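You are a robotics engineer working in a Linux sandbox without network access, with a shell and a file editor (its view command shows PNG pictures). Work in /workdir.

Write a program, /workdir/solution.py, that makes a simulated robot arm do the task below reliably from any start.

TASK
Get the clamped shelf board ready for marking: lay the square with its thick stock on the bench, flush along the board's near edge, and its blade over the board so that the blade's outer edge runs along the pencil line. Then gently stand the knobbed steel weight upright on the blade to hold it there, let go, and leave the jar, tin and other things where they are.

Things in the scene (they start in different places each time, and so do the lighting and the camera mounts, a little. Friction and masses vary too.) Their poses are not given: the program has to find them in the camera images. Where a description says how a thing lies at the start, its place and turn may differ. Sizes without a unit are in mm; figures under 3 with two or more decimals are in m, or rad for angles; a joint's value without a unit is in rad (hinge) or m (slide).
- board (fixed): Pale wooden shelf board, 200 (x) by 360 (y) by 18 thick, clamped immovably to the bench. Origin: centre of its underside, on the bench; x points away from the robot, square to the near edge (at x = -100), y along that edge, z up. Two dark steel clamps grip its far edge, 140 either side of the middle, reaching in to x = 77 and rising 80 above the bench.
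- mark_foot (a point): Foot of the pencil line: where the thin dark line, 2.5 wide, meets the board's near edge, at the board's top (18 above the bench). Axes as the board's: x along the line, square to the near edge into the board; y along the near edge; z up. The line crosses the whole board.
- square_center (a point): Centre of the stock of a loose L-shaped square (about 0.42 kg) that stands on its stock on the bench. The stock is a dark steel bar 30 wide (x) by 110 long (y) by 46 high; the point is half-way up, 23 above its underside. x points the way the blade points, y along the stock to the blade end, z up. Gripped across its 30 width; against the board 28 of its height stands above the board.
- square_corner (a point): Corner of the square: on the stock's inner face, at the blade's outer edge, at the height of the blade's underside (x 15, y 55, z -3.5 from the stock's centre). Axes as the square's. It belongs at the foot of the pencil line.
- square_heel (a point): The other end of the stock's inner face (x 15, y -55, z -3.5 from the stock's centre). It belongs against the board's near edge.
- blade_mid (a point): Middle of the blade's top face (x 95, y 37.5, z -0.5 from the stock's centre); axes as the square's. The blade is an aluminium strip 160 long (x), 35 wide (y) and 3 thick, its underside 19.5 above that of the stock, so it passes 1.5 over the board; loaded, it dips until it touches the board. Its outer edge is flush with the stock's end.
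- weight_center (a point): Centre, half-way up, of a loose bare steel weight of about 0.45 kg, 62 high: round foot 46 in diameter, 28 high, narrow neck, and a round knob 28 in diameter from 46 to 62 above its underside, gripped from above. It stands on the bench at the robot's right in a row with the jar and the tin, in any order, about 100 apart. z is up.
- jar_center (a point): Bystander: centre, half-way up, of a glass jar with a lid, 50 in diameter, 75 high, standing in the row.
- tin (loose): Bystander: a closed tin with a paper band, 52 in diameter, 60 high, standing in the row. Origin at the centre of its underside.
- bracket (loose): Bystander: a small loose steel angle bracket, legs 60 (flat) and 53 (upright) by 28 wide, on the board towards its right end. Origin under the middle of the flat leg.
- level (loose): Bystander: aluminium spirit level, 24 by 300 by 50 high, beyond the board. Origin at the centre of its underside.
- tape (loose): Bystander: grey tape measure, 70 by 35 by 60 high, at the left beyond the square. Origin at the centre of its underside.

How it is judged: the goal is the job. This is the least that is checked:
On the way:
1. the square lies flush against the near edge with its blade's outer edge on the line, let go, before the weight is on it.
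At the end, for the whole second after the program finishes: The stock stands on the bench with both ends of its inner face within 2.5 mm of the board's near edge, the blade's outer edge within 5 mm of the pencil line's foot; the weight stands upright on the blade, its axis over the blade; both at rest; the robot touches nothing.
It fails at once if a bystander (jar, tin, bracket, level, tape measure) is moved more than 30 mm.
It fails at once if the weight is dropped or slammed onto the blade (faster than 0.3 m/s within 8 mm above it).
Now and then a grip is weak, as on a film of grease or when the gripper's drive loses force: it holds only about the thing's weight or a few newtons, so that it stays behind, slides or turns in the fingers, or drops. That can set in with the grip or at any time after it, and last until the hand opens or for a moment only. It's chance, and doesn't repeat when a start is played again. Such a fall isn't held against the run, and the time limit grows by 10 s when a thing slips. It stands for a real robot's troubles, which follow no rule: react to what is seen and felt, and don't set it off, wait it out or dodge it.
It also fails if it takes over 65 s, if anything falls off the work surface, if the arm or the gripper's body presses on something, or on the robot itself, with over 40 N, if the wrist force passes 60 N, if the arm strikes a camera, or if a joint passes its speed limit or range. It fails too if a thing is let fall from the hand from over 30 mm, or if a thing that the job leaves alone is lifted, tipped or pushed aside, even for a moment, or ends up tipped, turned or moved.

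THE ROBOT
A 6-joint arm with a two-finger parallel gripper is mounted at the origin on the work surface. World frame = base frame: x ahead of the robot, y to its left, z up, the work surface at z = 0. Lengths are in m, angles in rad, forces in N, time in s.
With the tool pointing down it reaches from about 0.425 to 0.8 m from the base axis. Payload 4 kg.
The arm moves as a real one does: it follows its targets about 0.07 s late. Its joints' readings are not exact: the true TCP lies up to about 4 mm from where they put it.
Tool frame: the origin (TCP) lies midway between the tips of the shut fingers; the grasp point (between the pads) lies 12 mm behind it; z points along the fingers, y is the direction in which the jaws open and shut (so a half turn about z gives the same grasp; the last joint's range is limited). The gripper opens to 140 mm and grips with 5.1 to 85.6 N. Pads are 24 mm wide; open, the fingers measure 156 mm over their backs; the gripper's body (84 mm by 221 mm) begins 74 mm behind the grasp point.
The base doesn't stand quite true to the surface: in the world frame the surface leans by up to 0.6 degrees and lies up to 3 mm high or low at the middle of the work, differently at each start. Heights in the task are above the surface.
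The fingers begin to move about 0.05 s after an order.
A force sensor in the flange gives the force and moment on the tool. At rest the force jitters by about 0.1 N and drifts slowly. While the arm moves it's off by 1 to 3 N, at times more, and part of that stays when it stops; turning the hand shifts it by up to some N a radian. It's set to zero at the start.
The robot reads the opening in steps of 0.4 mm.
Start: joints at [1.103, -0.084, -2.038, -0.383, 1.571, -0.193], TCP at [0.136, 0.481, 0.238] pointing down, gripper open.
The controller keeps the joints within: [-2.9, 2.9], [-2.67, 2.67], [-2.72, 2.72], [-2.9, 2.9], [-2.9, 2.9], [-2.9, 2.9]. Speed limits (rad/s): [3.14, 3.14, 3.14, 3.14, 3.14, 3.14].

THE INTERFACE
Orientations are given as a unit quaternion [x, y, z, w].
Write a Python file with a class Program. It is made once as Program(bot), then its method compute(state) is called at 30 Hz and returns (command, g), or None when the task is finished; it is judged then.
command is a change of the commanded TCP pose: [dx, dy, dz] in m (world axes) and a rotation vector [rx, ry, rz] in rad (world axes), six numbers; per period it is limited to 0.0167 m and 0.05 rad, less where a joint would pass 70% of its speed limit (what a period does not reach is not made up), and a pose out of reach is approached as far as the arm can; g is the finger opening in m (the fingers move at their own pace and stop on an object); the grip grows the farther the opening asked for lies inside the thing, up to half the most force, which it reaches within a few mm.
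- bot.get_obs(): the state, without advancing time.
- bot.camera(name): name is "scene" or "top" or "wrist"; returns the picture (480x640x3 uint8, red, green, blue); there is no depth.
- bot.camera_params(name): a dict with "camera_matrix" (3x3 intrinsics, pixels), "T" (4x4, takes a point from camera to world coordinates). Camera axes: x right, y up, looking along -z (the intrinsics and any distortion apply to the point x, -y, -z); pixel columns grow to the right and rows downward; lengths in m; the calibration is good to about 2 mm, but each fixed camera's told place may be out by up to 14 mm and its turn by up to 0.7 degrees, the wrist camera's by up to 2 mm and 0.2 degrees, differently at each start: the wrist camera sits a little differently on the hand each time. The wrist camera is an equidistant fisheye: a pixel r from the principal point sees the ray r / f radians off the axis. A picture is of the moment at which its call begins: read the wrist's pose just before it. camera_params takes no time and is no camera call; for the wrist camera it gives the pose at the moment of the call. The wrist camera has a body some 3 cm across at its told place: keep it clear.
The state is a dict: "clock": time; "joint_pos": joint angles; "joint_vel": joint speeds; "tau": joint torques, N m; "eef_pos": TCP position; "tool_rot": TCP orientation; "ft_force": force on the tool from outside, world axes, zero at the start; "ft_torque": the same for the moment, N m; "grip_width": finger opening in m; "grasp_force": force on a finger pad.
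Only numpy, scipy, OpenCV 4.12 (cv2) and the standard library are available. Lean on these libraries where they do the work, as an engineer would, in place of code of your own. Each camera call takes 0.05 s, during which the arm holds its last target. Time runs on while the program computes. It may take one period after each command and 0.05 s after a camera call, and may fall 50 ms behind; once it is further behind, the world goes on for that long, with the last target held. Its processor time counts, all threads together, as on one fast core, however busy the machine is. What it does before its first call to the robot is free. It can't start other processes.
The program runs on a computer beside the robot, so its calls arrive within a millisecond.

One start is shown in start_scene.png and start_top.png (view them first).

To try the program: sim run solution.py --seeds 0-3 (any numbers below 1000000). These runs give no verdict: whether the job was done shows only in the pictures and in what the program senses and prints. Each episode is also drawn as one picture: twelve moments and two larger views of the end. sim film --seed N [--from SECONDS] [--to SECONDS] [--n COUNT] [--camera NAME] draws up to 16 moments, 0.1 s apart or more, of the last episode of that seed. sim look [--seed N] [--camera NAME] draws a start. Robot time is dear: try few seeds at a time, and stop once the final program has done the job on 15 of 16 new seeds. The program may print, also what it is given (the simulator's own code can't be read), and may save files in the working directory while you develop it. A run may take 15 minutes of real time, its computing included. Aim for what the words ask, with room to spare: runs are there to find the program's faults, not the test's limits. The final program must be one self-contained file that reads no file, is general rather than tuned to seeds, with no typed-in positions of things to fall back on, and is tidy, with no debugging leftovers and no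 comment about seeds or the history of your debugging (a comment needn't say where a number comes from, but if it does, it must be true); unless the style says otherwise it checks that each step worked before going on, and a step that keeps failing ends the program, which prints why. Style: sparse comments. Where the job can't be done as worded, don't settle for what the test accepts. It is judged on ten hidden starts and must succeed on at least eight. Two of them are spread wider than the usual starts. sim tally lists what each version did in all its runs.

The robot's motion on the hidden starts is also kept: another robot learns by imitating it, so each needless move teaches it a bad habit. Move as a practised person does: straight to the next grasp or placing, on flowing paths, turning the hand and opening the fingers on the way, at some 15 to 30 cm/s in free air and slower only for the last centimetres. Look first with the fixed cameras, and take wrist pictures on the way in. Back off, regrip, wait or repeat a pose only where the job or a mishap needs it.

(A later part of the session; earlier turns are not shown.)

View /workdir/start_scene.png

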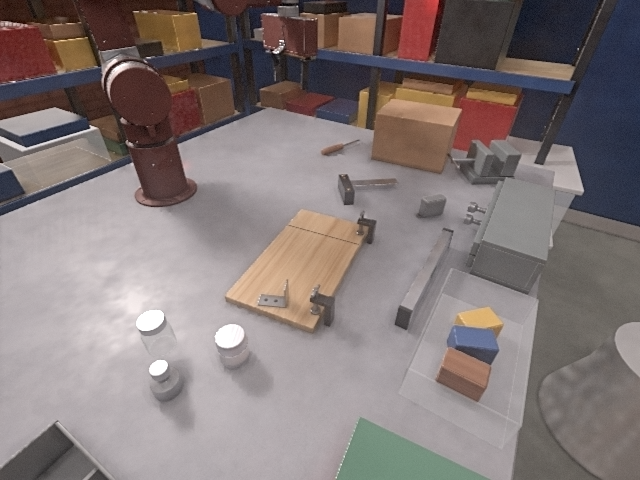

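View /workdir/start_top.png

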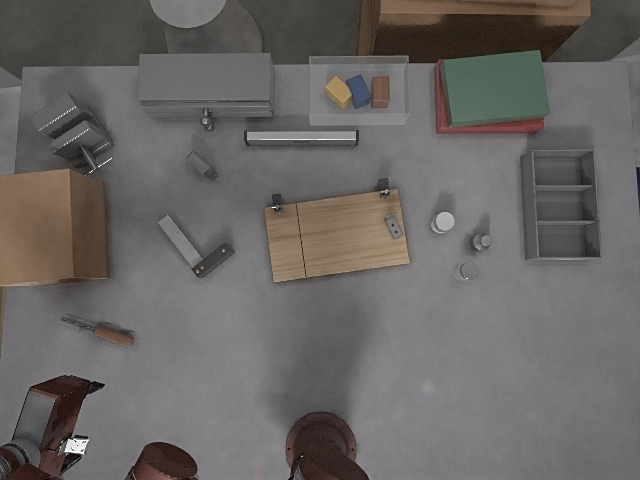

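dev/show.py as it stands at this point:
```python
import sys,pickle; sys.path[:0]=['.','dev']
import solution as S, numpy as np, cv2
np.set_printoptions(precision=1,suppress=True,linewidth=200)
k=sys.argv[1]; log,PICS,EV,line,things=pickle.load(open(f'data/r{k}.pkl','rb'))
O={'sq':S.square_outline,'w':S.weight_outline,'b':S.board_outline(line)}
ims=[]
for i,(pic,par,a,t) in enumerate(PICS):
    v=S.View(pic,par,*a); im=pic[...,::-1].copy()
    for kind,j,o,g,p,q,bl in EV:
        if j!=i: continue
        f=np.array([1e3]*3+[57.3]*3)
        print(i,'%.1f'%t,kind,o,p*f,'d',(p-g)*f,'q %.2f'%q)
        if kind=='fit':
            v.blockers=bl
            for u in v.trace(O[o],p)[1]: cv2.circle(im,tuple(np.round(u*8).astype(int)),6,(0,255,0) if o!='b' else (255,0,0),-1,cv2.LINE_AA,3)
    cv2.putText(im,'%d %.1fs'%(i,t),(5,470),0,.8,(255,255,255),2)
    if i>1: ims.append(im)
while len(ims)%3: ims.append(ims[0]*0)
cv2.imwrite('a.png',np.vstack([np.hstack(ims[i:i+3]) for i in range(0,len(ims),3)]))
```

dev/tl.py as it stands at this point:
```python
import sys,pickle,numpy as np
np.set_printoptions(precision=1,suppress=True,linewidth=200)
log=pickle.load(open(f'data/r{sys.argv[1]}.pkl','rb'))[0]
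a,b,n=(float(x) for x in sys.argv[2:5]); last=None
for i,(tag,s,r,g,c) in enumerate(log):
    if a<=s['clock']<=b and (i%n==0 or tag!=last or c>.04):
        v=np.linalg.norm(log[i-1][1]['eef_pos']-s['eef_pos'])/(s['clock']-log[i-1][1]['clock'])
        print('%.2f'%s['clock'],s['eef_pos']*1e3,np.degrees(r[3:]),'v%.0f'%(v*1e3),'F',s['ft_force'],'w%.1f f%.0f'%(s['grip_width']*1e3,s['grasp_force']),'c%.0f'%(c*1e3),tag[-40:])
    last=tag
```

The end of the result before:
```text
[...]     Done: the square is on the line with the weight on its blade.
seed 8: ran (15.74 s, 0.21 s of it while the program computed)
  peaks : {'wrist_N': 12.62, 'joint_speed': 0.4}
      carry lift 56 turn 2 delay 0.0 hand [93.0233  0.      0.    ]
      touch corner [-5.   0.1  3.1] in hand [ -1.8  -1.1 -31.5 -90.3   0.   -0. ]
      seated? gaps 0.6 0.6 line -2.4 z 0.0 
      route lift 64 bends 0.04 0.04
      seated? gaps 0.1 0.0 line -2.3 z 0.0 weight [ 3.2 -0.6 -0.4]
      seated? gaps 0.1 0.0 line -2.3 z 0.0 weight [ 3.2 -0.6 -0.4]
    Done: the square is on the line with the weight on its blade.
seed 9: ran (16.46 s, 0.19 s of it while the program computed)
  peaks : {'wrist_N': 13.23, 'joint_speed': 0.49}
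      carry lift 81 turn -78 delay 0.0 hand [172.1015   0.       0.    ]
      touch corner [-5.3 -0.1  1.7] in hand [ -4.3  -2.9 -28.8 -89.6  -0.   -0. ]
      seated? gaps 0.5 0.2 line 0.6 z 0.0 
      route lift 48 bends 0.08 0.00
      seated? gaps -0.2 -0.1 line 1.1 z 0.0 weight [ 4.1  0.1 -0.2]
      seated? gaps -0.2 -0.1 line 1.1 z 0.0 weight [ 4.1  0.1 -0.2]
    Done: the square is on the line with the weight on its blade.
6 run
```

```bash
cd /workdir; python3 dev/show.py 8;  python3 dev/tl.py 8 2.5 16 3
```

View /workdir/a.png

```text
0 0.0 fit b [587.8  25.6   9.9   4.7   0.    0. ] d [ 0.9 -0.3  9.9  0.3  0.   0. ] q 0.94
0 0.0 fit sq [419.8 303.9   0.    3.    0.    0. ] d [ 0.6  0.4  0.  -1.1  0.   0. ] q 0.88
1 0.0 fit b [595.1  39.5 -17.3   4.6   0.    0. ] d [  7.3  13.9 -27.2  -0.1   0.    0. ] q 0.85
2 1.9 fit sq [418.3 312.9  -5.    3.    0.    0. ] d [ 0.3 -0.8 -2.3  0.3  0.   0. ] q 0.71
3 4.4 fit sq [443.9 150.9  43.7   4.    0.2  -0. ] d [ 1.   1.1 -6.2 -0.2  0.   0. ] q 0.71
3 4.4 fit b [589.5  32.2  -7.    4.6   0.    0. ] d [ 3.2 -2.4 -2.  -0.1  0.   0. ] q 0.91
4 4.9 fit sq [468.2  13.4  42.    4.4  -0.   -0.1] d [ 0.   0.4  1.4 -0.   0.   0. ] q 0.77
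4 4.9 fit b [589.6  32.2  -5.8   4.4   0.    0. ] d [ 0.1  0.   1.2 -0.2  0.   0. ] q 0.81
5 7.1 fit b [589.5  34.6  -4.8   4.6   0.    0. ] d [-0.1  2.5  1.   0.2  0.   0. ] q 1.00
5 7.1 fit sq [476.4  -1.   -4.8   4.6   0.    0. ] d [ 0.4 -0.5  0.   0.2  0.   0. ] q 0.69
6 8.7 scan w [ 481.9 -338.2   -4.8    0.     0.     0. ] d [1.5 0.  0.  0.  0.  0. ] q 0.69
6 8.7 fit w [ 482.  -338.    -4.8    0.     0.     0. ] d [0.1 0.2 0.  0.  0.  0. ] q 0.63
7 14.4 scan w [570.7  43.9  17.7   0.    0.    0. ] d [ 1.5 -0.   0.   0.   0.   0. ] q 0.54
7 14.4 fit w [570.6  44.5  17.7   0.    0.    0. ] d [-0.1  0.6  0.   0.   0.   0. ] q 0.68
7 14.4 fit b [588.2  35.3  -4.4   4.7   0.    0. ] d [-1.3  0.6  0.4  0.1  0.   0. ] q 0.89
7 14.4 fit sq [475.8  -0.4  -4.4   4.8   0.    0. ] d [-0.6  0.6  0.   0.1  0.   0. ] q 0.76
2.56 [419.3 316.3  40.2] [93.  0.  0.] v121 F [ 1.7 -0.1 -0.5] w54.0 f0 c0 seat_square/take_square/grip/feel
2.66 [418.7 316.   29.7] [93.  0.  0.] v94 F [ 1.5 -0.2 -1. ] w54.0 f0 c1 seat_square/take_square/grip/feel
2.76 [418.3 315.8  23.4] [93.  0.  0.] v46 F [ 0.5 -0.4 -0.6] w54.0 f0 c0 seat_square/take_square/grip/feel
2.86 [418.5 315.9  21.5] [93.  0.  0.] v8 F [ 1.4 -0.8  0.1] w54.0 f0 c0 seat_square/take_square/grip/feel
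2.89 [418.6 316.   21.6] [93.  0.  0.] v5 F [ 1.4 -0.4 -0.1] w54.0 f0 c0 seat_square/take_square/grip
2.96 [419.  316.2  22. ] [93.  0.  0.] v8 F [ 1.4 -0.6  0.1] w53.3 f0 c0 seat_square/take_square/grip
3.06 [418.8 316.2  21.8] [93.  0.  0.] v2 F [ 1.  -0.6 -0.3] w36.9 f0 c0 seat_square/take_square/grip
3.12 [418.7 316.1  21.7] [93.  0.  0.] v3 F [ 2.  -0.3 -1.9] w29.9 f43 c3 seat_square/until
3.16 [418.7 316.1  21.7] [93.  0.  0.] v1 F [ 1.7  0.1 -0.9] w29.9 f43 c0 seat_square/until
3.26 [418.3 315.9  21.7] [93.  0.  0.] v10 F [ 2.1 -0.1 -2.8] w29.9 f43 c0 seat_square/until
3.36 [416.1 314.8  24.6] [93.  0.  0.] v60 F [ 1.5 -0.5 -6.7] w29.9 f43 c0 seat_square/until
3.46 [416.6 315.   37.4] [93. -0.  0.] v157 F [ 0.6  0.2 -4.6] w29.9 f43 c0 seat_square/until
3.56 [417.  315.4  54.6] [93. -0.  0.] v172 F [ 0.9  0.4 -3.6] w29.9 f43 c0 seat_square/until
3.66 [417.7 315.1  70. ] [93.1 -0.   0. ] v139 F [ 1.5  0.5 -1.7] w29.9 f43 c2 seat_square/until
3.76 [420.  308.6  78.4] [93.2 -0.   0. ] v111 F [ 1.7  1.2 -1.2] w29.9 f43 c0 seat_square/until
3.86 [421.2 292.1  77.5] [93.3 -0.   0. ] v204 F [ 3.1 -0.1 -3.9] w29.9 f27 c0 seat_square/until
3.96 [423.6 268.6  75.7] [93.5 -0.   0. ] v254 F [ 1.3  1.1 -4.5] w29.9 f43 c0 seat_square/until
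4.06 [428.5 242.   76.2] [93.7 -0.   0. ] v274 F [ 1.1  0.9 -3.7] w29.9 f43 c0 seat_square/until
4.16 [432.8 215.2  76.4] [93.9 -0.   0. ] v271 F [ 1.  -0.3 -3.8] w29.9 f43 c0 seat_square/until
4.26 [437.1 188.5  76.5] [94.1 -0.   0. ] v270 F [ 1.5 -0.4 -4.5] w29.9 f43 c0 seat_square/until
4.36 [441.4 161.9  76.6] [94.4 -0.   0. ] v270 F [ 1.   0.2 -4.3] w29.9 f43 c0 at_square/look_while_carrying/wrist_view
4.39 [442.8 153.   76.6] [94.5 -0.  -0. ] v269 F [ 0.9  1.7 -3.2] w29.9 f43 c32 seat_square/until
4.51 [447.3 126.1  76.7] [94.6 -0.  -0. ] v63 F [ 1.6  4.9 -3.1] w29.9 f43 c1 seat_square/until
4.61 [451.8  96.3  76.5] [94.7 -0.  -0. ] v379 F [ 1.7 -6.4 -1.9] w29.9 f43 c0 seat_square/until
4.71 [456.6  70.9  76.7] [94.8 -0.  -0. ] v293 F [ 1.3  1.3 -4.1] w29.9 f43 c0 seat_square/until
4.81 [461.7  43.1  77.1] [94.8 -0.  -0. ] v259 F [ 2.1  0.3 -3.2] w29.9 f43 c0 seat_square/until
4.91 [465.9  20.6  75.1] [94.8 -0.  -0. ] v204 F [ 2.2 -1.7 -1.7] w29.9 f43 c0 at_square/look_while_carrying/wrist_view
4.94 [466.9  15.1  73.4] [94.8 -0.  -0. ] v175 F [ 0.7 -0.1 -2.1] w29.9 f43 c28 seat_square/until
5.06 [467.4   2.7  64.9] [94.8 -0.  -0. ] v62 F [-3.1 -3.2 -2.5] w29.9 f43 c0 seat_square/until
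5.12 [469.7   1.5  60.3] [94.8 -0.  -0. ] v104 F [ 1.6 -0.7 -2.3] w29.9 f43 c0 seat_square/feel
5.16 [469.1  -0.5  57.2] [94.7 -0.  -0. ] v113 F [ 1.6 -4.6 -3.7] w29.9 f43 c0 seat_square/feel
5.26 [469.1   1.   49.9] [94.7 -0.  -0. ] v63 F [ 1.5  1.3 -3.6] w29.9 f43 c1 seat_square/feel
5.36 [469.5   0.8  44.8] [94.6 -0.  -0. ] v48 F [ 1.  -0.6 -3.5] w29.9 f43 c0 seat_square/feel
5.46 [469.8   0.6  40.6] [94.6 -0.  -0. ] v40 F [ 1.5 -0.7 -2.8] w29.9 f43 c0 seat_square/feel
5.56 [469.8   0.7  36.4] [94.6 -0.  -0. ] v45 F [ 1.2 -0.3 -3.2] w29.9 f43 c0 seat_square/feel
5.66 [469.3   0.8  32.4] [94.6 -0.  -0. ] v35 F [ 0.8 -0.7 -3.9] w29.9 f43 c0 seat_square/feel
5.76 [469.3   0.8  30.6] [94.6 -0.  -0. ] v11 F [ 1.2 -0.7 -3.4] w29.9 f43 c0 seat_square/feel
5.86 [469.6   0.9  29.7] [94.6 -0.  -0. ] v11 F [ 1.7 -0.6 -3.1] w29.9 f43 c0 seat_square/feel
5.96 [470.    0.9  28.8] [94.6 -0.  -0. ] v13 F [ 0.6 -0.6  1.2] w29.9 f43 c0 seat_square/feel
5.99 [470.5   0.8  28.8] [94.6 -0.  -0. ] v14 F [ 0.3 -0.9  2.4] w29.9 f43 c1 seat_square/slide_home/slide_home/feel
6.06 [470.8   0.8  28.7] [94.6 -0.  -0. ] v2 F [ 2.1 -1.   2.4] w29.9 f43 c0 seat_square/slide_home/slide_home/feel
6.16 [469.9   1.1  28.9] [94.6 -0.  -0. ] v8 F [ 1.  -0.6 -1.1] w29.9 f43 c0 seat_square/slide_home/slide_home/feel
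6.26 [471.6   1.2  29.4] [94.6 -0.  -0. ] v21 F [ 1.5 -0.1 -2.8] w29.9 f43 c0 seat_square/slide_home/slide_home/feel
6.36 [473.2   1.3  29.3] [94.6 -0.  -0. ] v14 F [ 1.7  0.  -3.6] w29.9 f43 c0 seat_square/slide_home/slide_home/feel
6.46 [474.7   1.4  29.2] [94.6 -0.  -0. ] v15 F [-0.3  0.4 -1.4] w29.9 f43 c0 seat_square/slide_home/slide_home/feel
6.53 [474.8   1.2  28.7] [94.6 -0.  -0. ] v8 F [-7.3 -1.6  4. ] w29.9 f43 c0 seat_square/release
6.56 [474.9   1.1  28.5] [94.6 -0.  -0. ] v7 F [-11.5  -1.8   8.7] w29.9 f43 c0 seat_square/release
6.66 [476.    1.7  29.8] [94.6 -0.  -0. ] v19 F [ 0.8 -0.3  0.7] w40.1 f0 c0 seat_square/release
6.69 [476.1   1.7  29.8] [94.6 -0.  -0. ] v2 F [ 1.6  0.2 -0.4] w46.7 f0 c0 seat_square/until
6.76 [475.8   1.6  29.6] [94.6 -0.  -0. ] v4 F [ 1.6 -0.4 -0. ] w52.2 f0 c0 seat_square/until
6.86 [475.    1.6  30.4] [94.6 -0.  -0. ] v22 F [ 1.2 -1.3 -0.9] w53.7 f0 c0 seat_square/until
6.96 [473.7   2.   37.2] [94.6 -0.  -0. ] v100 F [ 1.1 -0.2 -1.2] w54.0 f0 c0 seat_square/until
7.06 [473.4   2.   53.2] [94.6 -0.  -0. ] v184 F [ 1.9 -0.2 -2.2] w54.0 f0 c0 seat_square/until
7.09 [473.3   2.1  59.9] [94.6 -0.  -0. ] v201 F [ 1.   0.4 -1.2] w54.0 f0 c0 seat_square/wrist_view
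7.12 [473.4   2.1  67.1] [94.6 -0.  -0. ] v218 F [ 1.7  0.2 -0.4] w54.0 f0 c37 e/move_weight/take_weight/approach/until
7.21 [476.6   2.4  88.5] [94.6 -0.  -0. ] v260 F [0.  1.2 7.8] w54.0 f0 c0 e/move_weight/take_weight/approach/until
7.31 [473.9   1.2 100.8] [94.6 -0.  -0. ] v147 F [ 1.9  1.8 -1.6] w54.0 f0 c0 e/move_weight/take_weight/approach/until
7.41 [476.3  -4.5 111.1] [94.6 -0.  -0. ] v106 F [ 0.3 -0.6  1.1] w54.0 f0 c0 e/move_weight/take_weight/approach/until
7.51 [474.8 -17.7 110.2] [94.6 -0.  -0. ] v174 F [1.6 1.2 1.2] w54.0 f0 c0 e/move_weight/take_weight/approach/until
7.61 [474.7 -39.1 109.4] [94.6 -0.  -0. ] v237 F [ 1.3  2.2 -0.1] w54.0 f0 c0 e/move_weight/take_weight/approach/until
7.71 [475.1 -65.7 109.4] [94.6 -0.  -0. ] v273 F [ 0.5  1.4 -0.2] w54.0 f0 c0 e/move_weight/take_weight/approach/until
7.81 [475.5 -93.  109.4] [94.6 -0.  -0. ] v272 F [2.4 0.6 1.4] w54.0 f0 c0 e/move_weight/take_weight/approach/until
7.91 [ 475.9 -120.1  109.4] [94.6 -0.  -0. ] v271 F [ 1.6 -0.5 -0.5] w54.0 f0 c1 e/move_weight/take_weight/approach/until
8.01 [ 476.3 -147.   109.3] [94.6 -0.  -0. ] v270 F [1.  0.7 1.5] w54.0 f0 c0 e/move_weight/take_weight/approach/until
8.11 [ 476.7 -174.   109.3] [94.6 -0.  -0. ] v269 F [0.3 1.3 0.5] w54.0 f0 c1 e/move_weight/take_weight/approach/until
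8.21 [ 477.1 -200.9  109.2] [94.6 -0.  -0. ] v269 F [ 0.  -2.   0.5] w54.0 f0 c0 e/move_weight/take_weight/approach/until
8.31 [ 477.5 -227.8  109.1] [94.6 -0.  -0. ] v269 F [2.1 0.  0.9] w54.0 f0 c0 e/move_weight/take_weight/approach/until
8.41 [ 477.9 -254.7  109. ] [94.6 -0.  -0. ] v270 F [ 1.9 -0.1 -0.9] w54.0 f0 c0 e/move_weight/take_weight/approach/until
8.51 [ 478.3 -281.6  108.8] [94.6 -0.  -0. ] v268 F [ 0.7  0.4 -0.1] w54.0 f0 c0 e/move_weight/take_weight/approach/until
8.61 [ 478.5 -306.6  108.7] [94.6 -0.  -0. ] v235 F [ 1.8 -0.1  1.6] w54.0 f0 c0 e/move_weight/take_weight/approach/until
8.71 [ 478.7 -325.2  108.4] [94.6 -0.  -0. ] v160 F [ 1.6 -1.3 -0.5] w54.0 f0 c0 e_weight/take_weight/approach/wrist_view
8.74 [ 478.8 -329.6  108.1] [94.6 -0.  -0. ] v132 F [ 0.5 -0.   0.4] w54.0 f0 c36 blade/move_weight/take_weight/grip/until
8.86 [ 478.4 -337.   104.7] [94.6 -0.  -0. ] v36 F [-1.2  0.2  0.3] w54.0 f0 c0 blade/move_weight/take_weight/grip/until
8.96 [ 480.5 -338.1   99.2] [94.6  0.   0. ] v77 F [ 2.6 -1.2  0.7] w54.0 f0 c0 blade/move_weight/take_weight/grip/until
9.06 [ 481.5 -338.    90.1] [94.6  0.   0. ] v103 F [ 2.3 -0.1  1.1] w54.0 f0 c0 blade/move_weight/take_weight/grip/until
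9.12 [ 481.7 -337.6   82.7] [94.6  0.   0. ] v114 F [ 2.2 -1.8  0.5] w54.0 f0 c0 _blade/move_weight/take_weight/grip/feel
9.16 [ 481.7 -337.5   78.9] [94.6  0.   0. ] v113 F [ 1.2 -1.1  0.3] w54.0 f0 c0 _blade/move_weight/take_weight/grip/feel
9.26 [ 482.  -337.3   68.2] [94.6  0.   0. ] v105 F [ 0.9  1.2 -0. ] w54.0 f0 c1 _blade/move_weight/take_weight/grip/feel
9.36 [ 482.  -337.4   57.6] [94.6  0.   0. ] v105 F [1.6 0.6 1. ] w54.0 f0 c0 _blade/move_weight/take_weight/grip/feel
9.46 [ 481.8 -337.2   47.7] [94.6  0.   0. ] v93 F [ 0.6  0.1 -0.8] w54.0 f0 c1 _blade/move_weight/take_weight/grip/feel
9.56 [ 481.8 -337.2   40.6] [94.6  0.   0. ] v59 F [ 0.7  0.  -0.5] w54.0 f0 c0 _blade/move_weight/take_weight/grip/feel
9.66 [ 481.9 -337.4   37.1] [94.6  0.   0. ] v24 F [ 1.  -0.5 -0.2] w54.0 f0 c1 _blade/move_weight/take_weight/grip/feel
9.76 [ 482.2 -337.6   36.5] [94.6  0.   0. ] v4 F [ 1.5 -0.2  0.1] w54.0 f0 c0 load_blade/move_weight/take_weight/grip
9.86 [ 482.3 -337.8   36.8] [94.6  0.   0. ] v2 F [ 1.5 -0.3  0.4] w49.3 f0 c0 load_blade/move_weight/take_weight/grip
9.96 [ 482.3 -337.7   36.6] [94.6  0.   0. ] v3 F [1.6 2.1 1.8] w29.9 f2 c0 load_blade/move_weight/take_weight/grip
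9.99 [ 482.2 -337.7   36.6] [94.6  0.   0. ] v1 F [ 3.1 -1.  -3.1] w27.0 f43 c60 load_blade/move_weight/until
10.06 [ 482.2 -337.7   36.6] [94.6  0.   0. ] v1 F [ 0.8 -0.8 -0.7] w27.0 f43 c0 load_blade/move_weight/until
10.16 [ 481.2 -336.9   36.7] [94.6  0.   0. ] v29 F [ 1.2 -1.1 -6.5] w27.0 f43 c0 load_blade/move_weight/until
10.26 [ 479.4 -334.8   43.1] [94.6  0.   0. ] v114 F [ 1.6  0.7 -9.1] w27.0 f43 c0 load_blade/move_weight/until
10.36 [ 480.3 -335.8   62.1] [94.6  0.   0. ] v209 F [ 1.4  0.2 -6.5] w27.0 f43 c0 load_blade/move_weight/until
10.46 [ 481.4 -336.7   83.1] [94.6  0.   0. ] v205 F [ 1.1  0.3 -5.3] w27.0 f43 c0 load_blade/move_weight/until
10.56 [ 481.9 -337.    98.3] [94.6  0.   0. ] v118 F [ 0.9 -1.6 -3.5] w27.0 f43 c0 load_blade/move_weight/until
10.66 [ 481.5 -330.5  102.7] [94.6  0.   0. ] v102 F [ 1.7 -2.1 -2.8] w27.0 f43 c0 load_blade/move_weight/until
10.76 [ 478.8 -312.9   99.2] [94.6  0.   0. ] v212 F [ 0.5 -2.1 -7.4] w27.0 f43 c0 load_blade/move_weight/until
10.86 [ 478.1 -289.3   98.7] [94.6  0.   0. ] v249 F [ 0.1 -1.1 -6.3] w27.0 f43 c0 load_blade/move_weight/until
10.96 [ 478.9 -262.2   99.4] [94.6  0.   0. ] v278 F [-0.3 -0.1 -5.5] w27.0 f43 c0 load_blade/move_weight/until
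11.06 [ 480.2 -235.    99.5] [94.6  0.   0. ] v270 F [ 1.3 -0.1 -8. ] w27.0 f43 c0 load_blade/move_weight/until
11.16 [ 482.8 -208.3   99.7] [94.6  0.   0. ] v267 F [ 1.1  0.5 -6.5] w27.0 f43 c0 load_blade/move_weight/until
11.26 [ 486.3 -182.    99.8] [94.6  0.   0. ] v266 F [ 1.7  0.3 -5.1] w27.0 f43 c0 load_blade/move_weight/until
11.36 [ 490.8 -155.8   99.9] [94.6  0.   0. ] v266 F [ 1.5 -2.6 -6.9] w27.0 f43 c0 load_blade/move_weight/until
11.46 [ 496.5 -129.9  100. ] [94.6  0.   0. ] v266 F [ 1.7 -0.6 -6. ] w27.0 f43 c0 load_blade/move_weight/until
11.56 [ 502.9 -104.2  100.1] [94.6  0.   0. ] v265 F [ 1.7 -0.3 -5.3] w27.0 f43 c0 load_blade/move_weight/until
11.66 [511.  -78.8 100.6] [94.6  0.   0. ] v265 F [ 2.1 -1.1 -5.7] w27.0 f43 c0 load_blade/move_weight/until
11.76 [519.8 -53.6 100.5] [94.6  0.   0. ] v269 F [ 1.3  0.3 -4.7] w27.0 f43 c0 load_blade/move_weight/until
11.86 [529.7 -28.7 100.3] [94.6  0.   0. ] v269 F [ 1.2 -0.7 -5.8] w27.0 f43 c0 load_blade/move_weight/until
11.96 [540.6  -4.  100.2] [94.6  0.   0. ] v270 F [ 2.   0.8 -5.7] w27.0 f43 c0 load_blade/move_weight/until
12.06 [551.5  18.6 100.1] [94.6  0.   0. ] v237 F [ 3.5  0.2 -7.3] w27.0 f43 c0 load_blade/move_weight/until
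12.16 [560.4  35.1  99.7] [94.6  0.   0. ] v161 F [ 0.3  2.3 -4.3] w27.0 f43 c0 load_blade/move_weight/until
12.26 [565.6  43.4  96.7] [94.6  0.   0. ] v79 F [ 1.8  0.7 -3.7] w27.0 f43 c0 load_blade/move_weight/feel
12.36 [566.8  44.9  90.7] [94.6  0.   0. ] v63 F [ 1.8  0.3 -5.1] w27.0 f43 c1 load_blade/move_weight/feel
12.46 [567.6  44.2  85.6] [94.6  0.   0. ] v47 F [ 1.9 -0.7 -4.9] w27.0 f43 c0 load_blade/move_weight/feel
12.56 [567.9  44.2  80.7] [94.6  0.   0. ] v50 F [ 1.4  0.1 -5.8] w27.0 f43 c0 load_blade/move_weight/feel
12.66 [567.9  44.1  76.2] [94.6  0.   0. ] v42 F [ 0.8 -0.2 -5.3] w27.0 f43 c0 load_blade/move_weight/feel
12.76 [568.3  44.1  72.2] [94.6  0.   0. ] v40 F [ 1.9 -0.1 -5.2] w27.0 f43 c0 load_blade/move_weight/feel
12.86 [568.2  44.1  68. ] [94.6  0.   0. ] v43 F [ 2.  -0.9 -5.5] w27.0 f43 c0 load_blade/move_weight/feel
12.96 [567.8  44.1  64.7] [94.6  0.   0. ] v25 F [ 1.6 -0.4 -6.2] w27.0 f43 c0 load_blade/move_weight/feel
13.06 [568.2  44.2  63.8] [94.6  0.   0. ] v8 F [ 1.7 -0.4 -6.1] w27.0 f43 c0 load_blade/move_weight/feel
13.16 [568.6  44.1  63. ] [94.6  0.   0. ] v11 F [ 2.  -0.1 -5.3] w27.0 f43 c1 load_blade/move_weight/feel
13.26 [568.4  44.2  61.5] [94.6  0.   0. ] v17 F [ 1.8 -0.1 -6.3] w27.0 f43 c1 load_blade/move_weight/feel
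13.36 [568.3  44.2  60. ] [94.6  0.   0. ] v13 F [ 1.5 -0.3 -5.6] w27.0 f43 c0 load_blade/move_weight/feel
13.46 [568.3  44.2  58.8] [94.6  0.   0. ] v13 F [ 1.3 -0.2 -5.5] w27.0 f43 c1 load_blade/move_weight/feel
13.56 [568.6  44.2  57.8] [94.6  0.   0. ] v9 F [ 0.6 -0.6 -1.9] w27.0 f43 c0 load_blade/move_weight/feel
13.59 [569.   44.2  57.8] [94.6  0.   0. ] v13 F [ 1.2 -0.2 -0.7] w27.0 f43 c0 load_blade/move_weight/release
13.66 [569.3  44.1  57.8] [94.6  0.   0. ] v3 F [ 2.5  0.2 -1.2] w27.7 f2 c0 load_blade/move_weight/release
13.76 [569.7  44.3  59.7] [94.6  0.   0. ] v21 F [1.8 0.1 1.2] w44.2 f0 c1 load_blade/until
13.86 [568.6  44.2  58.7] [94.6  0.   0. ] v16 F [ 1.2 -0.3 -0.4] w52.9 f0 c0 load_blade/until
13.96 [567.4  44.3  60.7] [94.6  0.   0. ] v42 F [ 1.2 -0.2 -1.4] w54.0 f0 c0 load_blade/until
14.06 [566.4  44.5  70.6] [94.6  0.   0. ] v134 F [ 0.5  0.5 -2. ] w54.0 f0 c0 load_blade/until
14.16 [567.7  44.4  88.2] [94.6  0.   0. ] v186 F [ 0.3 -1.1 -0.8] w54.0 f0 c0 load_blade/until
14.26 [569.1  44.5 104.5] [94.6  0.   0. ] v143 F [ 1.9 -0.4  1.2] w54.0 f0 c0 load_blade/until
14.32 [569.6  44.5 110.9] [94.6  0.   0. ] v79 F [2.1 0.1 1.8] w54.0 f0 c0 load_blade/wrist_view
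14.36 [569.6  44.5 112.4] [94.6  0.   0. ] v43 F [1.6 0.6 1.8] w54.0 f0 c47
```

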